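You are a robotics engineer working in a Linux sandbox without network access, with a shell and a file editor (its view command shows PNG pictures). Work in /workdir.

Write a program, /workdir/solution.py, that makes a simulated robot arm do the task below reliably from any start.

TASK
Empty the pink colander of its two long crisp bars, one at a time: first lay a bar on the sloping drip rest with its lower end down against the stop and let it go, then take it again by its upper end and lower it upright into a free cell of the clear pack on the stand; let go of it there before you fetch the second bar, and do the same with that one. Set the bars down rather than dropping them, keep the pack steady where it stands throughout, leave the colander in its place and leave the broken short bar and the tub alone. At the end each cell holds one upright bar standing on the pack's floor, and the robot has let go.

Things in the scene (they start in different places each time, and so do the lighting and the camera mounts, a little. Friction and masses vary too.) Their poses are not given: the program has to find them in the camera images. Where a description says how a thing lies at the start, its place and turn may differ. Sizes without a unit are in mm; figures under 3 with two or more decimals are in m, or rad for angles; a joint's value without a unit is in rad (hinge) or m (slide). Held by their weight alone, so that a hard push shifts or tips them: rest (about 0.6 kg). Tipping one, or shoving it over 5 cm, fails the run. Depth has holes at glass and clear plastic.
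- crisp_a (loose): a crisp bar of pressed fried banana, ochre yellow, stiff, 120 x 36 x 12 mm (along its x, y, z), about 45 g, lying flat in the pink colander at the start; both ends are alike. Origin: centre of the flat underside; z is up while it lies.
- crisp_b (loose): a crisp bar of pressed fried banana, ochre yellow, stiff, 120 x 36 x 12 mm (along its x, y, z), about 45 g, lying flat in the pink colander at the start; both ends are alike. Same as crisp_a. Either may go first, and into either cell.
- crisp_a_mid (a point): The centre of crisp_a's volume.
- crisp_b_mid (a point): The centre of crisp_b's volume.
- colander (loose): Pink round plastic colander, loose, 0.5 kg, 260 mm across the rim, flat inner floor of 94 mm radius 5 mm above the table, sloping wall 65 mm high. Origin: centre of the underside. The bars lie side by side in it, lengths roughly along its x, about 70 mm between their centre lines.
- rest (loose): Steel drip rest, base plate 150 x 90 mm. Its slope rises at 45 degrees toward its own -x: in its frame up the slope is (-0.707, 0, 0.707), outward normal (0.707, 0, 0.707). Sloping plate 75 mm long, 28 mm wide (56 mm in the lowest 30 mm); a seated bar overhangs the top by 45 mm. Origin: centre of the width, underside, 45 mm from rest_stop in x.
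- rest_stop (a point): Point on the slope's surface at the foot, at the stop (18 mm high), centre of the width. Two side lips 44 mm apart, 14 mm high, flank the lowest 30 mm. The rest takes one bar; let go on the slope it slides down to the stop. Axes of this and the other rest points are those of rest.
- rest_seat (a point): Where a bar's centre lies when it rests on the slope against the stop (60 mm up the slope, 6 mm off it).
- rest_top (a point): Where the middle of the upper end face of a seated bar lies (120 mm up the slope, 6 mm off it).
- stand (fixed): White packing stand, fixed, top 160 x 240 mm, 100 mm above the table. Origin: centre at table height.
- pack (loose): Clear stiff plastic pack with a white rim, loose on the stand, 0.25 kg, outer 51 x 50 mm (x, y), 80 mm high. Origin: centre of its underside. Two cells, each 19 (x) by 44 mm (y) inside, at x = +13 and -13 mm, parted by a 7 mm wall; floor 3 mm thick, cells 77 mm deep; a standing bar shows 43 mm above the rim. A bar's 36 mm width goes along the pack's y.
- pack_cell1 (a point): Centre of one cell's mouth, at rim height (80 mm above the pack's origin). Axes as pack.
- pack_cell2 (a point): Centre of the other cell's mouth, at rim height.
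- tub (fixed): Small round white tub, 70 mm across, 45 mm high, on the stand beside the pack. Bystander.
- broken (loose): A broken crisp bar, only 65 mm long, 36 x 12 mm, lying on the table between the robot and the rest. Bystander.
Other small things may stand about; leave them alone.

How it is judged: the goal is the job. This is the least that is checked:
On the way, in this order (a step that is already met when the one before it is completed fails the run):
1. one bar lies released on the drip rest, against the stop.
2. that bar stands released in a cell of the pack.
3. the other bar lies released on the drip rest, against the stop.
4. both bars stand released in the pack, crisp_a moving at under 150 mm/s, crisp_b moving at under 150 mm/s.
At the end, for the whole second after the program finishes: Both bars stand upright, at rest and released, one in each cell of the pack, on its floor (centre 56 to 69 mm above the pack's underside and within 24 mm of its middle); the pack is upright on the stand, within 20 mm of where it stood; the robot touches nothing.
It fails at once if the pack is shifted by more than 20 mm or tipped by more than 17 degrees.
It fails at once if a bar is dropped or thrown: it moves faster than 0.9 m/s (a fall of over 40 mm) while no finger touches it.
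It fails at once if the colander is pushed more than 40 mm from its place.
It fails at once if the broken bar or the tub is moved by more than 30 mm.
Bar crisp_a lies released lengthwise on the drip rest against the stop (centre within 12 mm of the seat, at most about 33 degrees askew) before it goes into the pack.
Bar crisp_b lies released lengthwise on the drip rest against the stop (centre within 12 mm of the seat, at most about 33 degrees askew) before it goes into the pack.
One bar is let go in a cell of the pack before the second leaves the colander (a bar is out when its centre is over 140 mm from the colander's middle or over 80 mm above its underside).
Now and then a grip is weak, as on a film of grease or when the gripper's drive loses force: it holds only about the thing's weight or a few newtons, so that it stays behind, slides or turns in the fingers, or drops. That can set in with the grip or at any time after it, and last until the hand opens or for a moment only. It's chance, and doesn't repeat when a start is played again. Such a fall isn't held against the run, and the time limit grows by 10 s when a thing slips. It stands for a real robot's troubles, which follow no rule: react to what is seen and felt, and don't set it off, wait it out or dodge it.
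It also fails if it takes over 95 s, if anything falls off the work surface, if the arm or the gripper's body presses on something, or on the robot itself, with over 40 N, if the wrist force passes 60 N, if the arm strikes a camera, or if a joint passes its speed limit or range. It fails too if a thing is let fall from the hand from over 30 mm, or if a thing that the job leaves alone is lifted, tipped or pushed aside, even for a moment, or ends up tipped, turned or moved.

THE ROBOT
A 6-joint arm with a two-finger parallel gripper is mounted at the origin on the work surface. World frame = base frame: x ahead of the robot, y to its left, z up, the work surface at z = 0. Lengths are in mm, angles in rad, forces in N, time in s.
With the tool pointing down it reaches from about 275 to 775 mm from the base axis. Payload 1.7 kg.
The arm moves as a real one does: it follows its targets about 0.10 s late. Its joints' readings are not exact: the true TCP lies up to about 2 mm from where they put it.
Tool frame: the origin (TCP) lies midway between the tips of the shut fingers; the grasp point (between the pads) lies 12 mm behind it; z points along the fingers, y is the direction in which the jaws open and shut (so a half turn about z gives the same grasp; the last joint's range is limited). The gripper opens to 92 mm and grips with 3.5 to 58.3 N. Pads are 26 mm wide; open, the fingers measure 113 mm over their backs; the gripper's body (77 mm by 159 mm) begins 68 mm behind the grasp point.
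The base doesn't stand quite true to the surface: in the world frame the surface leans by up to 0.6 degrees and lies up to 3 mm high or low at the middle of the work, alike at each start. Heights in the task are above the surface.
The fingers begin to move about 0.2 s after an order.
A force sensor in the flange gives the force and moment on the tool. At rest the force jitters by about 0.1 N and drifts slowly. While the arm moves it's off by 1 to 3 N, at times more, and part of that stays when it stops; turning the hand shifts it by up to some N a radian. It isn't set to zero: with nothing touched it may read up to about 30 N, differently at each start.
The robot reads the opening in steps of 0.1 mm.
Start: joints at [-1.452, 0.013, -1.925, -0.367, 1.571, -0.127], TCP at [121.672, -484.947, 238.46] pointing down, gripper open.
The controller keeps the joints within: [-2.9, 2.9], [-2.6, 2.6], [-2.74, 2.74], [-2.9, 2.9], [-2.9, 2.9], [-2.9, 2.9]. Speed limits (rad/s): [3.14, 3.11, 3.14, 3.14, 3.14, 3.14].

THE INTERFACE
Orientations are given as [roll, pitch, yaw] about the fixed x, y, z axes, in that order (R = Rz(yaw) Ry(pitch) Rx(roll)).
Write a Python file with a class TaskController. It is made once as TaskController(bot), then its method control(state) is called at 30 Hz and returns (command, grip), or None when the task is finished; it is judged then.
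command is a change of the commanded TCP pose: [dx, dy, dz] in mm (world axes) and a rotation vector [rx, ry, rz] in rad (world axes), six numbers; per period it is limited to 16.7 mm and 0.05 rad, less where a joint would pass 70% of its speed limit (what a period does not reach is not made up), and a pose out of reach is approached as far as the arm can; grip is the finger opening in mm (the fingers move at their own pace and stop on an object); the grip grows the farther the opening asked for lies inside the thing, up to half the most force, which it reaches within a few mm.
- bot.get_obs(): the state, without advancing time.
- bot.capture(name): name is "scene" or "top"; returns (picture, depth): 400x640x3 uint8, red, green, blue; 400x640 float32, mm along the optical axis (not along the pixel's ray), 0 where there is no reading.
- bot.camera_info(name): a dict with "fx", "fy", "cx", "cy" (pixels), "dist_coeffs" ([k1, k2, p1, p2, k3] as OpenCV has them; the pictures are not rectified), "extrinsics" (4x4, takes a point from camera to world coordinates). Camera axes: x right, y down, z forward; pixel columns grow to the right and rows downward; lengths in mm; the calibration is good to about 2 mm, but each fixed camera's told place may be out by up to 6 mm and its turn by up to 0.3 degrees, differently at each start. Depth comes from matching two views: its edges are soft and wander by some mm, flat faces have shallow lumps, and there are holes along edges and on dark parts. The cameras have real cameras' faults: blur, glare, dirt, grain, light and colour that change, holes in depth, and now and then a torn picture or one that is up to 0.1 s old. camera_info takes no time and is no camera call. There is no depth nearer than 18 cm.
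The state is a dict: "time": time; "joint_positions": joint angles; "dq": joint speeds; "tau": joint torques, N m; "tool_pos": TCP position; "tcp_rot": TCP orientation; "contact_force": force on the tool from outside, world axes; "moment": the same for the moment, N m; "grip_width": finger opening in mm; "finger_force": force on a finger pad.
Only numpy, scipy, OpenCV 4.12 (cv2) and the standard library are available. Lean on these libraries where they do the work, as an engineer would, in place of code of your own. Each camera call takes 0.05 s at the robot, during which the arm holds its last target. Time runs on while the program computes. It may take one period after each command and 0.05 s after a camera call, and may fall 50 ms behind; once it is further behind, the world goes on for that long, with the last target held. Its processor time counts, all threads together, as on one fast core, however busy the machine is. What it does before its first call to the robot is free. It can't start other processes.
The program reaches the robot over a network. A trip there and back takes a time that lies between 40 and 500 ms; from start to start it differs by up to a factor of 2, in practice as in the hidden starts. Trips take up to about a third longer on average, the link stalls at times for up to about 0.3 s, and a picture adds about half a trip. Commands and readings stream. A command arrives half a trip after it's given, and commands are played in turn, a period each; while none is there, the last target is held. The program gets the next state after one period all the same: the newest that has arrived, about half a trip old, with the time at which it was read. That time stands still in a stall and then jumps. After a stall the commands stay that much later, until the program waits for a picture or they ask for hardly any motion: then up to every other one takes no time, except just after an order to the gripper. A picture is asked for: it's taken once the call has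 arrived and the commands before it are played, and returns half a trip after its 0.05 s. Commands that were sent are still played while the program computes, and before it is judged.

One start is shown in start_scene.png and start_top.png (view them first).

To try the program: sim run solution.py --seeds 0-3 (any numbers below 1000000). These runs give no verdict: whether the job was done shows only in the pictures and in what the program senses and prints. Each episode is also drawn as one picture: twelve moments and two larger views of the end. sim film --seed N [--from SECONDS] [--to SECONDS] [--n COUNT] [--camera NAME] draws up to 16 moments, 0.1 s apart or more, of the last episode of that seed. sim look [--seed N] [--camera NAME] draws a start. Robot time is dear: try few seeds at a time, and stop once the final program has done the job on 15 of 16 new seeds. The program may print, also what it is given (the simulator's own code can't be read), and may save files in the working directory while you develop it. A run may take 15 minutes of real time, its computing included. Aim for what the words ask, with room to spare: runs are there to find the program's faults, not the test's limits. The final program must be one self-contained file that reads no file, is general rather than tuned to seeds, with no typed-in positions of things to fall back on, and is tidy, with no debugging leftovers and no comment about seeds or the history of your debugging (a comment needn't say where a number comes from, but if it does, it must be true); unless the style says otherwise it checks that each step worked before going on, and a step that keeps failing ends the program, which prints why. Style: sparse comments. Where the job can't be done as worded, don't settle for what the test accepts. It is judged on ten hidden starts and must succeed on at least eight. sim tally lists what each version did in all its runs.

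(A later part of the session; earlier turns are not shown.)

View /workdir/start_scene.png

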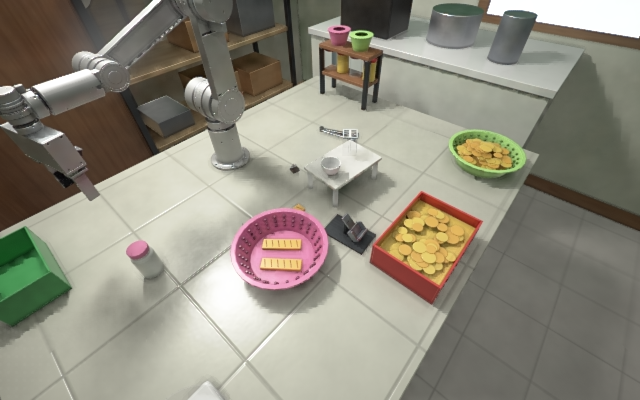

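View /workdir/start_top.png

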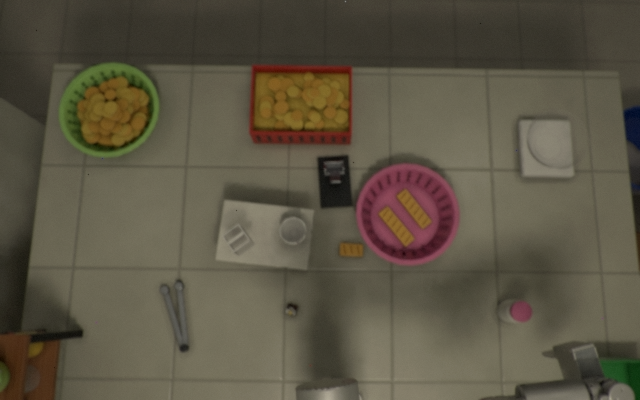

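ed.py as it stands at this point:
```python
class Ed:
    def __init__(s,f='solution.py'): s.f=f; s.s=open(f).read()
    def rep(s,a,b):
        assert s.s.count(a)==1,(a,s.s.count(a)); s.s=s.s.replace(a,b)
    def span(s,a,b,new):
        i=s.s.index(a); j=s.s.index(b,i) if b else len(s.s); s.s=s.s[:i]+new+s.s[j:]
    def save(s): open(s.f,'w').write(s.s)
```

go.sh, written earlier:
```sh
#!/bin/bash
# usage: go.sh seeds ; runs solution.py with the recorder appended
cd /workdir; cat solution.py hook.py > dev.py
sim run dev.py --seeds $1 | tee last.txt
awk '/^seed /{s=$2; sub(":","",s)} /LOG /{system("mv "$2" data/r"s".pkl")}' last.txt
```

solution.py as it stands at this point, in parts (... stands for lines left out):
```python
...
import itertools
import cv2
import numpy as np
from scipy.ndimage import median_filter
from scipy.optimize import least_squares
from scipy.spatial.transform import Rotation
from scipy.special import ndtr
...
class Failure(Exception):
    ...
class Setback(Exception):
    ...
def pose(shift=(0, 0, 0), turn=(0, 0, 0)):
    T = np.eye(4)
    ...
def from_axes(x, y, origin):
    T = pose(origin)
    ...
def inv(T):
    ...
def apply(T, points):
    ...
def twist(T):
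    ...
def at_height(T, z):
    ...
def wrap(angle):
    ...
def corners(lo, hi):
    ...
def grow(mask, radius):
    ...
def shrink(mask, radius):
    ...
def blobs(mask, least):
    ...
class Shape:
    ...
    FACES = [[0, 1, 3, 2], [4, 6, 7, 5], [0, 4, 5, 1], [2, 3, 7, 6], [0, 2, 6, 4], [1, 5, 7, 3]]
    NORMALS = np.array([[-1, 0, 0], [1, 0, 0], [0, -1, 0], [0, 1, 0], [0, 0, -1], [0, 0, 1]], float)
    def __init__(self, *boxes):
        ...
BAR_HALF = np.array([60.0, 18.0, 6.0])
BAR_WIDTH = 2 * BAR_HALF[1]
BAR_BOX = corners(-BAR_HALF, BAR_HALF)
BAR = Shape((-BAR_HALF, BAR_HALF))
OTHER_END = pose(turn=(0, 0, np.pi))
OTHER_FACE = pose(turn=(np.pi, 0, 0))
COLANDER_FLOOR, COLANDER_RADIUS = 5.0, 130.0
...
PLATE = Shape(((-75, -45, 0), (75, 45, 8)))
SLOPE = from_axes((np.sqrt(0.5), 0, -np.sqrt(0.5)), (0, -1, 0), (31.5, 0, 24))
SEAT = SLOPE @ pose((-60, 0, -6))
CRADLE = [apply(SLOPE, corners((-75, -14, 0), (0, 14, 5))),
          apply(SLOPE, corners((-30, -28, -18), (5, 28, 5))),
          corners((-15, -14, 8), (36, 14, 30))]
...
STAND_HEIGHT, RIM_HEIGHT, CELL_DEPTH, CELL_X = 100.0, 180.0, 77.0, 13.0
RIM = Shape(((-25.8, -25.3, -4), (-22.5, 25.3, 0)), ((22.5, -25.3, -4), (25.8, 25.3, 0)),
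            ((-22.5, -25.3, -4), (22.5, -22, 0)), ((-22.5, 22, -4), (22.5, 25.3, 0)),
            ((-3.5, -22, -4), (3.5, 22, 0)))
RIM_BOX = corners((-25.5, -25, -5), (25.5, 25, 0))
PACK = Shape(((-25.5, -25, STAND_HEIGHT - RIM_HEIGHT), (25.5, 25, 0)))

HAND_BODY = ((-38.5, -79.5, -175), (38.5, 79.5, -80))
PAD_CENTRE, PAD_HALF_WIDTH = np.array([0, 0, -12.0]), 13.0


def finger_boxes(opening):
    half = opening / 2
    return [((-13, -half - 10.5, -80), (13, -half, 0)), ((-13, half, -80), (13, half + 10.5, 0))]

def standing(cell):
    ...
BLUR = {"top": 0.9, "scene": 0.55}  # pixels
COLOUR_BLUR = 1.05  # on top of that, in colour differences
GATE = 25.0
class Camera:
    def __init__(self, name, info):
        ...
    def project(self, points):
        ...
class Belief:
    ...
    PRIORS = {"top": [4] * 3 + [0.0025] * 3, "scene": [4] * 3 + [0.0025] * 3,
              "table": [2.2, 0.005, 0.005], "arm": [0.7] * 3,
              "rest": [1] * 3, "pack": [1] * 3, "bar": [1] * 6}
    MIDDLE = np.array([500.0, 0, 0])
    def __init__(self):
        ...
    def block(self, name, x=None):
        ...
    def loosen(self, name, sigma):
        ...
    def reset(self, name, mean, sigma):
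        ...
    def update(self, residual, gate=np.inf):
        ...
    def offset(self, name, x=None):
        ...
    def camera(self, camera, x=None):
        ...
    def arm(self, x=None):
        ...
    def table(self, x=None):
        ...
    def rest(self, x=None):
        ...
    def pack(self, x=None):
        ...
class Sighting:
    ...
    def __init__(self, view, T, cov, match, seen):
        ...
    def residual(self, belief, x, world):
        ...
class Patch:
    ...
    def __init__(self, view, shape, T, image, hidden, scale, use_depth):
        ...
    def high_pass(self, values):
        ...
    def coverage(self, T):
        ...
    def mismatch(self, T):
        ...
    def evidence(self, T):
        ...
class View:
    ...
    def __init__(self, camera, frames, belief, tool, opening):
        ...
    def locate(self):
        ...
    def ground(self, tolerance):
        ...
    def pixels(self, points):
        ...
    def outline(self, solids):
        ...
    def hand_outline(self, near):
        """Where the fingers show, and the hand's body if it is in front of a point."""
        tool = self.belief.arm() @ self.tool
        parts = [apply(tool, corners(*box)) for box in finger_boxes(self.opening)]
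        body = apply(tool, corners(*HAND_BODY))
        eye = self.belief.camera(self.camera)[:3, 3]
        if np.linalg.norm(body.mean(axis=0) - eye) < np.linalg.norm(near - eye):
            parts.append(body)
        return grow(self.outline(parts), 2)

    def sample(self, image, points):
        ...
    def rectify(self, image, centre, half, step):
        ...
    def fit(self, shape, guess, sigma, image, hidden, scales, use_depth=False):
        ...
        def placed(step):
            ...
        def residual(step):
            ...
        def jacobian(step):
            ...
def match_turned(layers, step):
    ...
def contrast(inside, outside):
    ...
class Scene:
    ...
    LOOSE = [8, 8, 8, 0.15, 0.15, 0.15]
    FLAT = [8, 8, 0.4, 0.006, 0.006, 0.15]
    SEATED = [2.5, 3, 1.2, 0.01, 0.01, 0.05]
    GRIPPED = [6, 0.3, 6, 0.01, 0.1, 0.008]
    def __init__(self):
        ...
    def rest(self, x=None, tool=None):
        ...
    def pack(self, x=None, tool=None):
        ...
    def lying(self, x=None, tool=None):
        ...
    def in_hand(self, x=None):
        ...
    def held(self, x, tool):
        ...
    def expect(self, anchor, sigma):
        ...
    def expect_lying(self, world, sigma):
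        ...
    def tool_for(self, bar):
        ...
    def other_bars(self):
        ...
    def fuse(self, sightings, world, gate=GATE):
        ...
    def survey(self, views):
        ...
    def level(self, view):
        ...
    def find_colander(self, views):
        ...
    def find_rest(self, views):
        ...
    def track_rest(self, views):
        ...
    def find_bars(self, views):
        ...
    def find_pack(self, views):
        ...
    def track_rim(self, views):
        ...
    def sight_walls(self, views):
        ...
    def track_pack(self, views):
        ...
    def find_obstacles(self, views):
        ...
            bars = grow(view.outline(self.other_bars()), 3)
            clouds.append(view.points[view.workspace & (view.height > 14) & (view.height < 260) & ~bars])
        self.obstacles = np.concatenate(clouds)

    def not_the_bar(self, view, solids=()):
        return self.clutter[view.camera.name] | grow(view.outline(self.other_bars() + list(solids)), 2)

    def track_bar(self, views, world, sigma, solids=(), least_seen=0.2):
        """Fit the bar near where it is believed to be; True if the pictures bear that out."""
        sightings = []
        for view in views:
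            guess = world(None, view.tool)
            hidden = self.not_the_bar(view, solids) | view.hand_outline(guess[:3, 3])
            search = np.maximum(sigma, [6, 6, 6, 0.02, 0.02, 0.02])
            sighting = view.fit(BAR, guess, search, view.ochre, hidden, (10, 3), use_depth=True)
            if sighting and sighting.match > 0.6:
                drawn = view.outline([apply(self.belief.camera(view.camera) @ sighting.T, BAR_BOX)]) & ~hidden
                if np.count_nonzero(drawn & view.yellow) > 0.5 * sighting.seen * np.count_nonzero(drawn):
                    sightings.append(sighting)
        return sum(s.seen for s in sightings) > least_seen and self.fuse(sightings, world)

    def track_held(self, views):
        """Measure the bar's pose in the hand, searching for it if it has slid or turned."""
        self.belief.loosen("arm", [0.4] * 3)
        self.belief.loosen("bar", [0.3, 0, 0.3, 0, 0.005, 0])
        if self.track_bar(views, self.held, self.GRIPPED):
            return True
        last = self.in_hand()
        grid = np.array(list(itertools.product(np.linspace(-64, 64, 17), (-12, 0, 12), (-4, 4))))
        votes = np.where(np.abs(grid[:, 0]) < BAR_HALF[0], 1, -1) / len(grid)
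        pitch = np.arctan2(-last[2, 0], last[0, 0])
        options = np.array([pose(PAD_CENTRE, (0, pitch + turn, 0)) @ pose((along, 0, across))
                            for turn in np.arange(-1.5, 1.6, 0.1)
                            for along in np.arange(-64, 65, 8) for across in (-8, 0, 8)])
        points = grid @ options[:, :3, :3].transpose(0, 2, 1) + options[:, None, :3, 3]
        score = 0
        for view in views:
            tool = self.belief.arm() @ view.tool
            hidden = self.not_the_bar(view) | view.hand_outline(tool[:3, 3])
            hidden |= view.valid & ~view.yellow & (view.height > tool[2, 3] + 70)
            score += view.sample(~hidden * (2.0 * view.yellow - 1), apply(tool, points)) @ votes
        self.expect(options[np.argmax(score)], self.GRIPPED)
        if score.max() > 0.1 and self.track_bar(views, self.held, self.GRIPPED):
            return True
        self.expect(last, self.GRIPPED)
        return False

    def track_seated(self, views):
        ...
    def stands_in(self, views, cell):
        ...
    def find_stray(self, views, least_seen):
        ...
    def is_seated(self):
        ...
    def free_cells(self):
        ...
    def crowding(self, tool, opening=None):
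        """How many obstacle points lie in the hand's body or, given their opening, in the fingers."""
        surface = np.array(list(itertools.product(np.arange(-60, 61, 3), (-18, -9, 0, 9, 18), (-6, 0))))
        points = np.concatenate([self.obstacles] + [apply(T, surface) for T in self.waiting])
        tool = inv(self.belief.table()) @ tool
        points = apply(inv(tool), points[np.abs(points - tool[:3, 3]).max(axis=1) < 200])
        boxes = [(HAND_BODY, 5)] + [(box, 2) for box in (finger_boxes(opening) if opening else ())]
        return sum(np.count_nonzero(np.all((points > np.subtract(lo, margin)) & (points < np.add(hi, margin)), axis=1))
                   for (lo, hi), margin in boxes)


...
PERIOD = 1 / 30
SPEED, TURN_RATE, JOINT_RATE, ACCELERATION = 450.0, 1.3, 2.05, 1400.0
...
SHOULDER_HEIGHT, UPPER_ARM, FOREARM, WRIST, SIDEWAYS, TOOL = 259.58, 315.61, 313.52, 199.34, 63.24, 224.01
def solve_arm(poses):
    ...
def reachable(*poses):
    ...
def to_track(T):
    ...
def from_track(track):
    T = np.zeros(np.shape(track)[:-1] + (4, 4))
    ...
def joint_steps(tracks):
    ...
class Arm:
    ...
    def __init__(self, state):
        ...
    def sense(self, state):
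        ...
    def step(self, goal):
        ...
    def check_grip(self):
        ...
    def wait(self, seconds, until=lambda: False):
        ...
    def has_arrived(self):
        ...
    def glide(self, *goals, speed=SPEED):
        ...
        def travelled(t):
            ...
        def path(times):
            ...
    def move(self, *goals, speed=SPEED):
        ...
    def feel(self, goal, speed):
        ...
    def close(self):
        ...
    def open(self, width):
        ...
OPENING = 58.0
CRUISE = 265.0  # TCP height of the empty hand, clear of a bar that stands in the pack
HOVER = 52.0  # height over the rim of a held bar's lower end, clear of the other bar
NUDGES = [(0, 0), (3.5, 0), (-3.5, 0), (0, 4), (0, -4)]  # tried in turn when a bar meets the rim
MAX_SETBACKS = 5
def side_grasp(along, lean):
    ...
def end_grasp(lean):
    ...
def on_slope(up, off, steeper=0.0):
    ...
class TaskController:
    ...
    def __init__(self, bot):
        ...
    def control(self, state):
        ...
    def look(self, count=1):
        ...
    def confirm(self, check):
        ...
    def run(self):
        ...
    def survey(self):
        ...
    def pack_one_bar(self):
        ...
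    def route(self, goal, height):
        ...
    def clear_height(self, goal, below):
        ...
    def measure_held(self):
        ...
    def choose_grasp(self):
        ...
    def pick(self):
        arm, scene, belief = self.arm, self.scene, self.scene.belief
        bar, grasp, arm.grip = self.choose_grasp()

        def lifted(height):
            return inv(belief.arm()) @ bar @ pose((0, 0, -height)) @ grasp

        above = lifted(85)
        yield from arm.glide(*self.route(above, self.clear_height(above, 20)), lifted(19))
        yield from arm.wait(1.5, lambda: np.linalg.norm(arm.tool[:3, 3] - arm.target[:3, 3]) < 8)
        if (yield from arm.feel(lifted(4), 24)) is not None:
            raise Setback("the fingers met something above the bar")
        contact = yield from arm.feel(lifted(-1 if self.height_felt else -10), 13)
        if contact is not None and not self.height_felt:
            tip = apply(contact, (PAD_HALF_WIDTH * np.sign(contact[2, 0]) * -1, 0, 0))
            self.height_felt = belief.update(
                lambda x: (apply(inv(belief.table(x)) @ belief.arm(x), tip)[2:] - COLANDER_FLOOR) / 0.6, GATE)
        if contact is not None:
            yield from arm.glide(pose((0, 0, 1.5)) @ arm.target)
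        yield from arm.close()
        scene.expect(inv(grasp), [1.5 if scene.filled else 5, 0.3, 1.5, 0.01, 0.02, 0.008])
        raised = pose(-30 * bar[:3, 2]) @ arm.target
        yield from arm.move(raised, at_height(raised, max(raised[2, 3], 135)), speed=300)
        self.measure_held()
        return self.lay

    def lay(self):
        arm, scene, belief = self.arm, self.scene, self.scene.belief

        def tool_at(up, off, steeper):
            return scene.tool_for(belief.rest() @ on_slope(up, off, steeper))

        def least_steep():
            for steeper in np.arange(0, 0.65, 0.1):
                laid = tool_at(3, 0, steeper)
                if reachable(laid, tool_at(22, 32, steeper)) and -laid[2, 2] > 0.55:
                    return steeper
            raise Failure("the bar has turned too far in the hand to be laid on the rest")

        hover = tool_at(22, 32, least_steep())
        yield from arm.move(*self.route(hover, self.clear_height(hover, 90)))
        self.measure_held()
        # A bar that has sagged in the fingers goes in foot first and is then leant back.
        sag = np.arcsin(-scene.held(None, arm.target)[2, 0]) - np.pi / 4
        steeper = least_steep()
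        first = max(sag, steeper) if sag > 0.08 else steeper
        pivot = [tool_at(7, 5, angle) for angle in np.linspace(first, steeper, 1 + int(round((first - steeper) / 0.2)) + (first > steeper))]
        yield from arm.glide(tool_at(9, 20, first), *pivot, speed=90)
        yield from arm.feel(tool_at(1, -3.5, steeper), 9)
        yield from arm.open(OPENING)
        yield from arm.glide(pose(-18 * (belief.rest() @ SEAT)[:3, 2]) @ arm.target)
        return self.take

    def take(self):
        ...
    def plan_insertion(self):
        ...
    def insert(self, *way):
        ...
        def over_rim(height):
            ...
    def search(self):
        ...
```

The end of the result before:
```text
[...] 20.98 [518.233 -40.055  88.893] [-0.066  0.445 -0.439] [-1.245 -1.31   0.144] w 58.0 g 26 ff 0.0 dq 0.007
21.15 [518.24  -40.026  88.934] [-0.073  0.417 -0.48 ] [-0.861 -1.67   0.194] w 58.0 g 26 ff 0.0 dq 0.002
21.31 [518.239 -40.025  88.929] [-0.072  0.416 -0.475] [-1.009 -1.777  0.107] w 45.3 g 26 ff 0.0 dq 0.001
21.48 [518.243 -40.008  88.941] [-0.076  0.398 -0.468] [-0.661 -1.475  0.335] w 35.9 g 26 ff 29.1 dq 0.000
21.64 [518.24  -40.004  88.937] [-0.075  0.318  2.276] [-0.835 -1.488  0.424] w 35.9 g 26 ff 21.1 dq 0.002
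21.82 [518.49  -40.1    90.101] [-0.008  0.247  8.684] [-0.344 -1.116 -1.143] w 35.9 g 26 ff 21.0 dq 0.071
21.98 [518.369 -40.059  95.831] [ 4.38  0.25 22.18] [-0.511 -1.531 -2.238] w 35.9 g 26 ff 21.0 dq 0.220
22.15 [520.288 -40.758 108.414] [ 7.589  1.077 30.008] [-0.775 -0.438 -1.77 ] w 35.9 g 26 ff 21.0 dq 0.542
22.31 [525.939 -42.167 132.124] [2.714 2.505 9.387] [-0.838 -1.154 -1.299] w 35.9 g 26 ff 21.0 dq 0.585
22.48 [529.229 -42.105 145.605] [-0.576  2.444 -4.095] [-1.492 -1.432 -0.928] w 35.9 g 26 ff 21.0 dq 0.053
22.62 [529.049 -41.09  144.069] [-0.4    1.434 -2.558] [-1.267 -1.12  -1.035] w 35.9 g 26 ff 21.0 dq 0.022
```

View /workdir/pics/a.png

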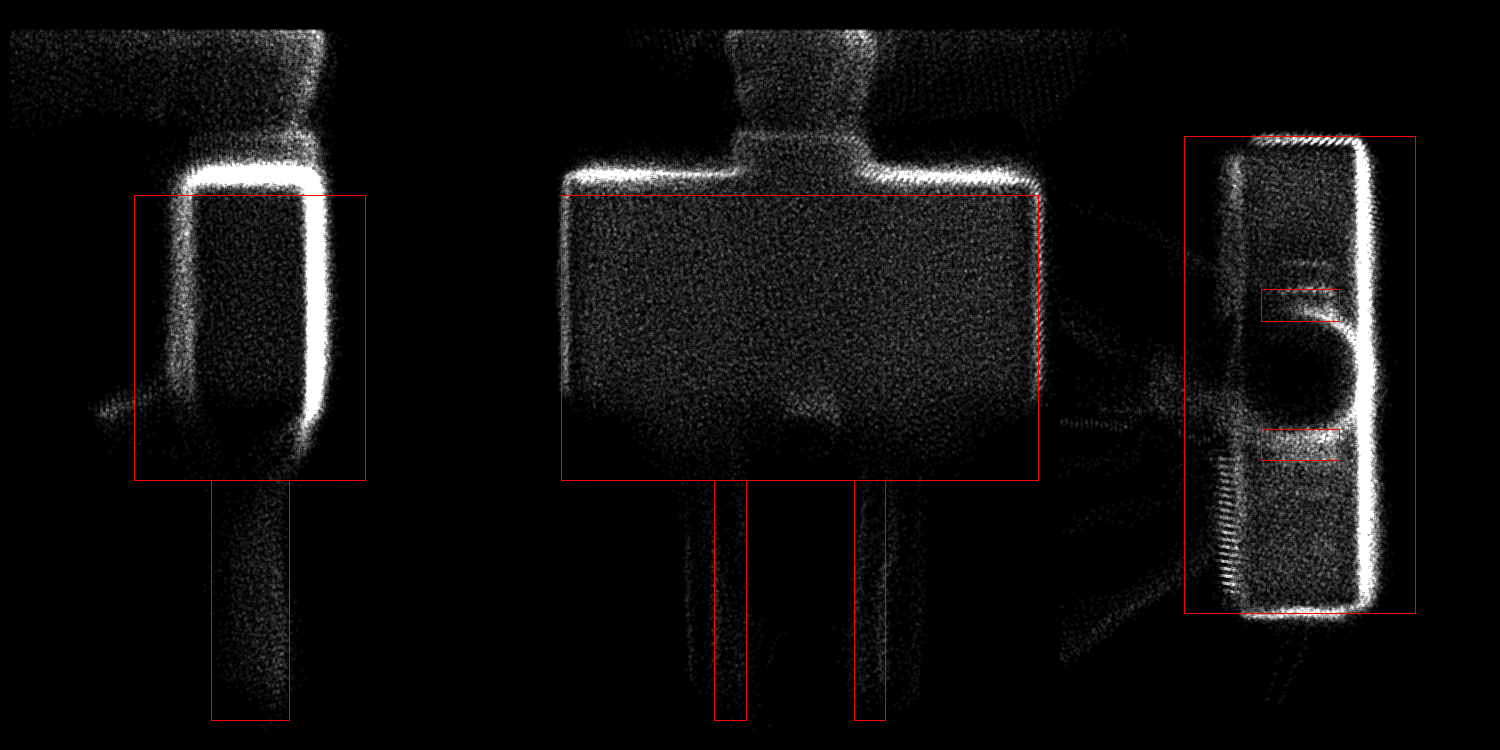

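```bash
cd /workdir; python3 - <<'E'
from ed import Ed
e=Ed()
e.rep("HAND_BODY = ((-38.5, -79.5, -175), (38.5, 79.5, -80))\n","""# The hand, in the tool's frame: the room it needs, and the parts that hide things from the cameras.
HAND_ROOM = ((-38.5, -79.5, -185), (38.5, 79.5, -80))
CASING, BRACKET = ((-23, -80, -183), (23, 80, -85)), ((-56, -30, -140), (-23, 30, -95))
""")
e.rep("""        body = apply(tool, corners(*HAND_BODY))
""","""        body = [apply(tool, corners(*box)) for box in (CASING, BRACKET)]
""")
e.rep("body.mean(axis=0) - eye","body[0].mean(axis=0) - eye")
e.rep("parts.append(body)","parts += body")
e.rep("[(HAND_BODY, 5)]","[(HAND_ROOM, 4), (BRACKET, 5)]")
e.rep("solids=(), least_seen=0.2)","solids=(), least_seen=0.3)")
e.rep("""        if self.track_bar(views, self.held, self.GRIPPED):
            return True
        last""","""        if self.track_bar(views, self.held, self.GRIPPED):
            return True
        last""")
e.rep("score.max() > 0.1 and self.track_bar(views, self.held, self.GRIPPED)","score.max() > 0.2 and self.track_bar(views, self.held, self.GRIPPED, least_seen=0.45)")
e.rep("""        yield from arm.move(raised, at_height(raised, max(raised[2, 3], 135)), speed=300)
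        self.measure_held()
""","""        yield from arm.glide(raised, at_height(raised, max(raised[2, 3], 110)), speed=250)
""")
e.span("        hover = tool_at(22, 32, least_steep())","        yield from arm.feel(tool_at(1,",'''        # With the hand tipped toward the robot both cameras see the bar.
        self.shows += 1
        show = belief.rest() @ pose((10, 0, 160), (0, -0.5 + 0.3 * (self.shows % 3 == 0 and self.setbacks > 1), 0)) @ OTHER_FACE
        yield from arm.move(*self.route(show, self.clear_height(show, 90)))
        self.measure_held()
        # A bar that hangs steeply in the fingers goes in foot first and is then leant back.
        last = least_steep()
        pitch = inv(belief.rest()) @ scene.held(None, arm.target)
        first = np.clip(np.arctan2(-pitch[2, 0], pitch[0, 0]) - np.pi / 4, last, np.pi / 4)
        yield from arm.move(tool_at(22, 35, first))
        scene.track_bar(self.look(), scene.held, Scene.GRIPPED, least_seen=0.4)
        pivot = [tool_at(7, 5, angle) for angle in np.linspace(first, last, 1 + int(np.ceil((first - last) / 0.25)))]
        yield from arm.glide(tool_at(9, 20, first), *pivot, speed=90)
''')
e.rep("tool_at(1, -3.5, steeper)","tool_at(1, -3.5, last)")
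e.rep("""        self.shows += 1
        show = belief.rest() @ pose((10, 0, 160), (0, -0.5 + 0.3 * (self.shows % 3 == 0 and self.setbacks > 1), 0)) @ OTHER_FACE
        yield from arm.move(*self.route(show, self.clear_height(show, 90)))
        self.measure_held()
""","""        for attempt, (height, tilt) in enumerate(((160, 0.5), (220, 0.2))):
            show = belief.rest() @ pose((10, 0, height), (0, -tilt, 0)) @ OTHER_FACE
            yield from arm.move(*self.route(show, self.clear_height(show, 90)))
            if self.confirm(scene.track_held):
                break
            arm.check_grip()
        else:
            raise Failure("the bar can't be made out in the hand")
""".replace("attempt, (height, tilt) in enumerate(((160, 0.5), (220, 0.2)))","height, tilt in ((160, 0.5), (220, 0.2))"))
e.rep("""        pitch = inv(belief.rest()) @ scene.held(None, arm.target)
        first = np.clip(np.arctan2(-pitch[2, 0], pitch[0, 0]) - np.pi / 4, last, np.pi / 4)
""","""        forward, _, rise = (inv(belief.rest()) @ scene.held(None, arm.target))[:3, 0]
        first = np.clip(np.arctan2(-rise, forward) - np.pi / 4, last, np.pi / 4)
""")
e.save()
E
./go.sh 0,4,5;  for s in 0 4 5; do echo "== $s"; python3 show.py $s e | grep -E 'feel|chi|==|fit bar' | cut -c1-130 | sed -n '/== pick/,$p'; done; python3 show.py 0 p
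```

View /workdir/pics/fit.png

```text
seed 0: ran (65.34 s, 1.72 s of it while the program computed)
  peaks (forces smoothed over 0.04 s; joint_speed as a share of its limit): {'wrist_N': 13.71, 'joint_speed': 0.65}
  printed:
    The bar met the rim at 55.8 s.
    The bar met the rim at 58.8 s.
    Both bars stand in the pack at 63.9 s.
    LOG data/run_215060_259647
seed 4: ran (55.83 s, 1.75 s of it while the program computed)
  peaks (forces smoothed over 0.04 s; joint_speed as a share of its limit): {'wrist_N': 12.77, 'joint_speed': 0.65}
  printed:
    Both bars stand in the pack at 54.4 s.
    LOG data/run_215055_243135
seed 5: ran (64.43 s, 2.08 s of it while the program computed)
  peaks (forces smoothed over 0.04 s; joint_speed as a share of its limit): {'wrist_N': 10.7, 'joint_speed': 0.65}
  printed:
    Setback at 20.4 s: the bar is gone from the fingers
    Both bars stand in the pack at 63.0 s.
    LOG data/run_215065_252063
seed 0 drawn, picture: /workdir/pics/film_24_0.png
seed 4 drawn, picture: /workdir/pics/film_24_4.png
seed 5 drawn, picture: /workdir/pics/film_24_5.png
3 run
== 0
1.08 == pick
6.14 feel from t=5.33 15.0 None
7.22 feel from t=6.14 14.0 10.11 [448.947 274.632   5.135]
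7.22   chi 4.4 bar [-0.413 -0.067  0.076 -0.     0.    -0.   ] arm [-0.001 -0.002  0.502] pack [ 527.879 -222.988   -1.271]
9.10 == lay
12.09   fit bar top match 0.96 seen 0.53 d [ 4.253  0.842  1.31   0.002 -0.01  -0.004]
12.09   fit bar scene match 0.87 seen 0.54 d [0.453 3.402 2.517 0.011 0.042 0.023]
12.09   chi 23.4 bar [ 1.606  0.032  1.354  0.     0.01  -0.   ] arm [ 0.172 -0.217  0.385] pack [ 526.539 -221.457   -1.271]
14.21   fit bar top None
14.21   fit bar scene match 0.89 seen 0.29 d [-1.425  1.859 -1.139  0.002  0.027  0.009]
15.90 feel from t=14.90 10.4 4.03 [549.546 -63.871  80.535]
16.77 == take
19.11   fit bar top match 0.93 seen 0.32 d [ 0.05   0.277 -1.798 -0.024 -0.026  0.027]
19.11   fit bar scene match 0.89 seen 0.47 d [-2.1    1.115 -0.242  0.094  0.031 -0.004]
19.11   chi 3.1 bar [-0.229  0.123  0.241  0.     0.002 -0.001] arm [ 0.191 -0.211  0.379] pack [ 527.162 -221.346   -1.271]
22.06   fit bar top match 0.97 seen 0.77 d [ 0.102  0.022 -2.15   0.001 -0.014 -0.003]
22.06   fit bar scene match 0.91 seen 0.67 d [-1.676  1.185 -1.069 -0.002  0.029  0.002]
22.06   chi 4.6 bar [-0.304  0.045 -0.659 -0.    -0.002 -0.002] arm [ 0.276 -0.316  0.495] pack [ 526.761 -221.122   -1.271]
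22.06 == insert
25.45   fit bar top None
25.45   fit bar scene match 0.73 seen 0.58 d [-0.089 -0.152  2.42  -0.004  0.037  0.003]
25.45   chi 2.2 bar [-0.524  0.026  0.202  0.     0.007 -0.   ] arm [ 0.493 -0.156  0.507] pack [ 526.237 -221.217   -1.271]
27.61 feel from t=26.32 12.0 None
29.61 feel from t=28.42 10.5 3.73 [ 529.397 -235.14   189.548]
31.49   fit bar top match 0.89 seen 1.00 d [ 1.552 -0.003 -0.394  0.001  0.006  0.001]
31.49   fit bar scene match 0.94 seen 0.83 d [-0.509 -0.03  -0.951  0.001  0.001 -0.017]
31.49   chi 1.3 bar [ 1.423 -0.184 -0.044  0.     0.    -0.002] arm [ 0.492 -0.164  0.507] pack [ 526.258 -221.243   -1.271]
31.49 == pick
36.02 feel from t=35.12 15.0 None
36.52 feel from t=36.02 5.0 None
38.12 == lay
41.05   fit bar top match 0.97 seen 0.50 d [ 1.439 -0.315 -0.169  0.002  0.007 -0.001]
41.05   fit bar scene match 0.90 seen 0.55 d [6.144 2.056 0.158 0.021 0.001 0.007]
41.05   chi 7.5 bar [ 1.393 -0.035  1.52   0.002 -0.011 -0.001] arm [ 0.749 -0.067  0.251] pack [ 526.04  -221.317   -1.271]
43.09   fit bar top None
43.09   fit bar scene match 0.90 seen 0.29 d [-1.997  0.191 -0.686  0.002  0.032  0.005]
45.17 feel from t=43.80 10.4 6.94 [547.81  -63.972  77.601]
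46.13 == take
48.42   fit bar top match 0.95 seen 0.33 d [ 0.649  0.237  0.15  -0.026 -0.007  0.011]
48.42   fit bar scene match 0.87 seen 0.47 d [-3.058  1.842  1.039  0.071  0.032  0.008]
48.42   chi 4.0 bar [-0.927  0.908  0.959  0.     0.002  0.002] arm [1.092 0.041 0.281] pack [ 526.575 -221.171   -1.271]
48.42   chi 0.4 bar [-0.918  0.914  0.964  0.     0.002  0.002] arm [1.091 0.042 0.275] pack [ 526.627 -221.34    -1.272]
51.42   fit bar top match 0.95 seen 0.75 d [ 0.032  0.338 -0.497  0.002 -0.046 -0.006]
51.42   fit bar scene match 0.92 seen 0.65 d [-2.694  1.51   0.707 -0.     0.042 -0.005]
51.42   chi 8.8 bar [-0.752  0.088  0.418 -0.    -0.007 -0.004] arm [ 0.962 -0.294  0.368] pack [ 526.597 -221.254   -1.272]
51.42 == insert
54.67   fit bar top None
54.67   fit bar scene match 0.76 seen 0.60 d [ 0.662 -3.252 -0.216 -0.026 -0.011  0.003]
54.67   chi 7.7 bar [-0.567 -0.06   1.443 -0.003 -0.01  -0.006] arm [1.872 0.069 0.08 ] pack [ 526.3   -221.304   -1.272]
55.77 feel from t=55.56 12.0 0.91 [ 520.024 -210.975  270.547]
56.92   fit bar top None
56.92   fit bar scene match 0.68 seen 0.59 d [ 0.817  1.219  0.091 -0.008 -0.01   0.01 ]
56.92   chi 1.4 bar [-0.578 -0.038  1.211 -0.003 -0.012 -0.006] arm [ 1.6   -0.135  0.14 ] pack [ 526.342 -221.301   -1.272]
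58.83 feel from t=58.24 12.0 5.18 [ 521.966 -214.052  266.189]
60.38 feel from t=59.54 12.0 None
62.14 feel from t=61.37 10.5 4.48 [ 520.046 -207.139  189.407]
== 4
0.87 == pick
5.93 feel from t=5.08 15.0 None
6.91 feel from t=5.93 14.0 9.09 [432.115 320.511   5.196]
6.91   chi 2.2 bar [-0.074 -0.122  0.005  0.     0.    -0.   ] arm [-0.    -0.001  0.352] pack [ 484.429 -269.294    1.102]
8.74 == lay
11.30   fit bar top match 0.94 seen 0.50 d [ 0.988 -0.136  0.503  0.003 -0.006  0.005]
11.30   fit bar scene match 0.84 seen 0.50 d [-2.367  2.661  0.294  0.013  0.004  0.016]
11.30   chi 11.7 bar [-1.162  0.013  0.644 -0.    -0.003  0.001] arm [ 0.04  -0.086  0.288] pack [ 484.146 -268.661    1.103]
13.19   fit bar top None
13.19   fit bar scene match 0.87 seen 0.40 d [ 0.381  4.035  0.832  0.006 -0.006  0.012]
13.19   chi 7.4 bar [ 2.593  0.019  1.557 -0.001 -0.007  0.001] arm [-0.371 -0.21   0.218] pack [ 487.4   -267.585    1.103]
15.03 feel from t=13.93 10.4 5.57 [486.884 -45.123  79.886]
15.86 == take
18.07   fit bar top match 0.97 seen 0.42 d [-0.123 -0.685 -0.242  0.022  0.002  0.005]
18.07   fit bar scene match 0.97 seen 0.47 d [-1.79   1.58  -0.72   0.098  0.023 -0.018]
18.07   chi 4.5 bar [-0.205  0.014  0.604  0.001  0.002 -0.01 ] arm [-0.24  -0.18   0.217] pack [ 488.052 -267.478    1.103]
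20.80   fit bar top match 0.96 seen 0.77 d [ 4.13  -0.376 -0.956  0.003 -0.017  0.006]
20.80   fit bar scene match 0.95 seen 0.69 d [-0.599  1.426 -0.87   0.014  0.017  0.001]
20.80   chi 9.3 bar [ 0.478  0.027 -0.576 -0.    -0.005 -0.001] arm [-0.063 -0.223  0.236] pack [ 487.37  -267.366    1.104]
20.80 == insert
23.68   fit bar top None
23.68   fit bar scene match 0.92 seen 0.40 d [-1.195 -3.584 -3.207 -0.     0.029 -0.001]
23.68   chi 16.7 bar [-0.74   0.158 -2.583 -0.005  0.012  0.   ] arm [-0.111  0.399  0.093] pack [ 487.853 -267.469    1.103]
25.26 feel from t=24.50 12.0 None
26.96 feel from t=26.27 10.5 4.07 [ 492.405 -259.113  189.753]
28.57   fit bar top match 0.98 seen 1.00 d [ 2.072  3.871 -1.054 -0.002  0.001  0.002]
28.57   fit bar scene match 0.99 seen 0.78 d [ 2.632  3.994 -0.037  0.002  0.002 -0.004]
28.57   chi 0.5 bar [ 2.32   3.911 -0.02   0.     0.     0.001] arm [-0.137  0.387  0.09 ] pack [ 487.795 -267.492    1.104]
28.57 == pick
31.89 feel from t=31.15 15.0 None
32.34 feel from t=31.89 5.0 None
33.84 == lay
36.63   fit bar top match 0.94 seen 0.53 d [ 2.184 -0.801  2.219  0.005 -0.022 -0.006]
36.63   fit bar scene match 0.82 seen 0.51 d [-0.233  0.244  0.783  0.008  0.008  0.014]
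36.63   chi 7.3 bar [ 0.787 -0.051  0.571 -0.    -0.001 -0.001] arm [0.037 0.664 0.022] pack [ 487.433 -267.571    1.104]
38.67   fit bar top None
38.67   fit bar scene match 0.89 seen 0.41 d [-0.196  2.609 -0.094  0.006  0.001  0.003]
38.67   chi 3.9 bar [ 1.463 -0.013  1.264 -0.     0.002 -0.002] arm [-0.314  0.43  -0.037] pack [ 487.823 -267.434    1.104]
40.70 feel from t=39.39 10.4 7.30 [486.9   -45.504  77.722]
41.53 == take
43.74   fit bar top match 0.98 seen 0.41 d [-0.262 -0.883  0.95   0.037  0.008  0.003]
43.74   fit bar scene match 0.97 seen 0.47 d [-0.951  1.026  0.109  0.113  0.    -0.022]
43.74   chi 4.2 bar [-0.105 -0.062  0.8    0.002  0.002 -0.005] arm [-0.088  0.461 -0.025] pack [ 488.207 -267.36     1.104]
43.74   chi 0.6 bar [-0.103 -0.059  0.803  0.002  0.002 -0.005] arm [-0.087  0.46  -0.026] pack [ 488.231 -267.007    1.106]
46.53   fit bar top match 0.96 seen 0.77 d [ 1.313 -0.041 -0.227  0.002 -0.015  0.001]
46.53   fit bar scene match 0.95 seen 0.67 d [-1.849  1.689 -0.853  0.014 -0.002 -0.   ]
46.53   chi 4.0 bar [-0.433  0.05   0.036  0.    -0.006  0.   ] arm [-0.111  0.268  0.028] pack [ 488.175 -266.941    1.107]
46.53 == insert
49.62   fit bar top None
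49.62   fit bar scene match 0.95 seen 0.41 d [-2.194 -2.904 -3.324 -0.001 -0.    -0.001]
49.62   chi 14.0 bar [-1.544  0.14  -1.839 -0.004 -0.    -0.   ] arm [-0.338  0.92  -0.288] pack [ 488.423 -266.938    1.106]
51.25 feel from t=50.48 12.0 None
52.91 feel from t=52.23 10.5 4.52 [ 481.321 -282.467  188.553]
== 5
1.34 == pick
5.15 feel from t=4.32 15.0 None
6.05 feel from t=5.15 14.0 8.00 [ 484.881 -287.335    3.501]
6.05   chi 1.5 bar [ 0.288  0.349  0.106  0.    -0.     0.   ] arm [-0.    -0.001  0.296] pack [590.291 352.161  -2.1  ]
7.92 == lay
10.92   fit bar top match 0.97 seen 0.49 d [-0.061  0.274 -0.994  0.003 -0.004  0.003]
10.92   fit bar scene match 0.87 seen 0.56 d [4.875 3.358 1.559 0.021 0.002 0.006]
10.92   chi 9.4 bar [-0.742  0.008  2.41   0.002 -0.004 -0.   ] arm [ 0.186 -0.038  0.071] pack [588.872 352.671  -2.1  ]
12.99   fit bar top match 0.89 seen 0.14 d [ 0.919 -0.731 -0.85   0.    -0.014  0.001]
12.99   fit bar scene match 0.87 seen 0.42 d [-2.37   1.849  0.705  0.006  0.007  0.005]
12.99   chi 10.8 bar [-0.551  0.014  3.054  0.003 -0.015 -0.002] arm [ 0.102 -0.095  0.247] pack [589.697 352.969  -2.101]
14.91 feel from t=13.77 10.4 5.84 [530.999 -35.82   78.097]
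15.84 == take
18.22   fit bar top match 0.90 seen 0.35 d [ 0.262 -0.074 -2.4    0.004 -0.019  0.009]
18.22   fit bar scene match 0.83 seen 0.47 d [ 1.887  1.636 -2.263  0.049  0.014 -0.038]
18.22   chi 3.1 bar [ 1.051  0.077  0.066  0.     0.002 -0.017] arm [ 0.066 -0.098  0.255] pack [589.536 352.941  -2.101]
20.41 == search
22.01   fit bar top match 0.98 seen 0.14 d [ 0.057  1.773 -2.202 -0.013 -0.018 -0.009]
22.01   fit bar scene match 0.94 seen 0.61 d [ 0.29   3.871 -2.293  0.055 -0.027 -0.015]
22.01   chi 2.4 bar [ 0.668  2.073 -0.127  0.002 -0.001  0.   ] arm [0.009 0.012 0.265] pack [589.284 353.106  -2.101]
22.01 == take
23.57   fit bar top match 0.91 seen 0.38 d [-0.516  1.282 -3.362  0.021 -0.022  0.002]
23.57   fit bar scene match 0.84 seen 0.46 d [ 1.642  3.198 -2.16   0.09   0.014 -0.011]
23.57   chi 3.1 bar [ 1.115  1.567 -0.193  0.001 -0.    -0.008] arm [-0.058  0.086  0.275] pack [588.992 353.209  -2.101]
26.56   fit bar top match 0.97 seen 0.76 d [-0.592  0.265 -3.461  0.002 -0.032  0.003]
26.56   fit bar scene match 0.87 seen 0.67 d [-1.342  2.066 -1.83   0.005 -0.011 -0.001]
26.56   chi 7.1 bar [ 0.027  0.105 -0.815  0.    -0.017  0.   ] arm [ 0.118 -0.182  0.363] pack [588.637 353.442  -2.101]
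26.56 == insert
29.98   fit bar top None
29.98   fit bar scene match 0.82 seen 0.57 d [-2.21  -0.512 -1.719  0.02   0.02  -0.   ]
29.98   chi 3.6 bar [-0.967  0.161 -1.149  0.001 -0.009  0.001] arm [ 0.323 -0.074  0.491] pack [588.288 353.326  -2.1  ]
31.82 feel from t=30.87 12.0 None
33.37 feel from t=32.83 10.5 1.84 [580.74  340.426 192.389]
35.13   fit bar top match 0.97 seen 1.00 d [ 0.489  0.099  2.371 -0.001  0.    -0.001]
35.13   fit bar scene match 0.93 seen 1.00 d [ 0.037  0.155 -0.504  0.007  0.003  0.004]
35.13   chi 0.9 bar [ 0.622 -0.273  0.095  0.    -0.     0.001] arm [ 0.315 -0.09   0.502] pack [588.26  353.311  -2.1  ]
35.13 == pick
38.97 feel from t=38.14 15.0 None
39.44 feel from t=38.97 5.0 None
41.04 == lay
43.95   fit bar top match 0.97 seen 0.47 d [-2.725 -0.269 -1.704  0.003  0.004  0.008]
43.95   fit bar scene match 0.85 seen 0.53 d [ 2.643  0.841 -0.49   0.019  0.001  0.011]
43.95   chi 10.8 bar [-1.052 -0.021  0.824  0.002 -0.002  0.001] arm [ 0.082 -0.013  0.249] pack [588.519 353.309  -2.1  ]
46.02   fit bar top None
46.02   fit bar scene match 0.90 seen 0.40 d [-1.456  0.759  1.328  0.002 -0.009  0.006]
46.02   chi 3.9 bar [-1.123 -0.006  1.872  0.002 -0.007  0.001] arm [-0.277 -0.124  0.65 ] pack [588.662 353.343  -2.1  ]
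47.98 feel from t=46.77 10.4 5.72 [530.689 -35.464  76.354]
48.83 == take
51.23   fit bar top match 0.89 seen 0.35 d [ 0.533  0.057 -0.372  0.008 -0.008  0.01 ]
51.23   fit bar scene match 0.83 seen 0.44 d [-2.189  1.259  0.953  0.024  0.044 -0.024]
51.23   chi 4.7 bar [-0.392  0.561  0.933 -0.001  0.003 -0.019] arm [-0.078 -0.08   0.659] pack [588.998 353.373  -2.1  ]
51.23   chi 0.7 bar [-0.377  0.562  0.94  -0.001  0.003 -0.019] arm [-0.069 -0.077  0.648] pack [588.953 353.508  -2.101]
54.51   fit bar top match 0.98 seen 0.74 d [-0.23   0.418 -1.124  0.    -0.029  0.005]
54.51   fit bar scene match 0.89 seen 0.65 d [-3.227  1.153 -0.51   0.006 -0.004  0.003]
54.51   chi 7.0 bar [-1.211  0.093 -0.481  0.    -0.018  0.   ] arm [-0.092 -0.455  0.895] pack [588.887 353.549  -2.101]
54.51 == insert
57.69   fit bar top None
57.69   fit bar scene match 0.84 seen 0.57 d [-0.529  4.699 -1.594 -0.013  0.019  0.003]
57.69   chi 13.2 bar [-2.291  0.3   -1.584 -0.    -0.01   0.003] arm [ 0.677 -0.184  0.533] pack [588.149 353.549  -2.099]
59.52 feel from t=58.59 12.0 None
61.17 feel from t=60.52 10.5 2.74 [592.712 362.571 190.431]
```

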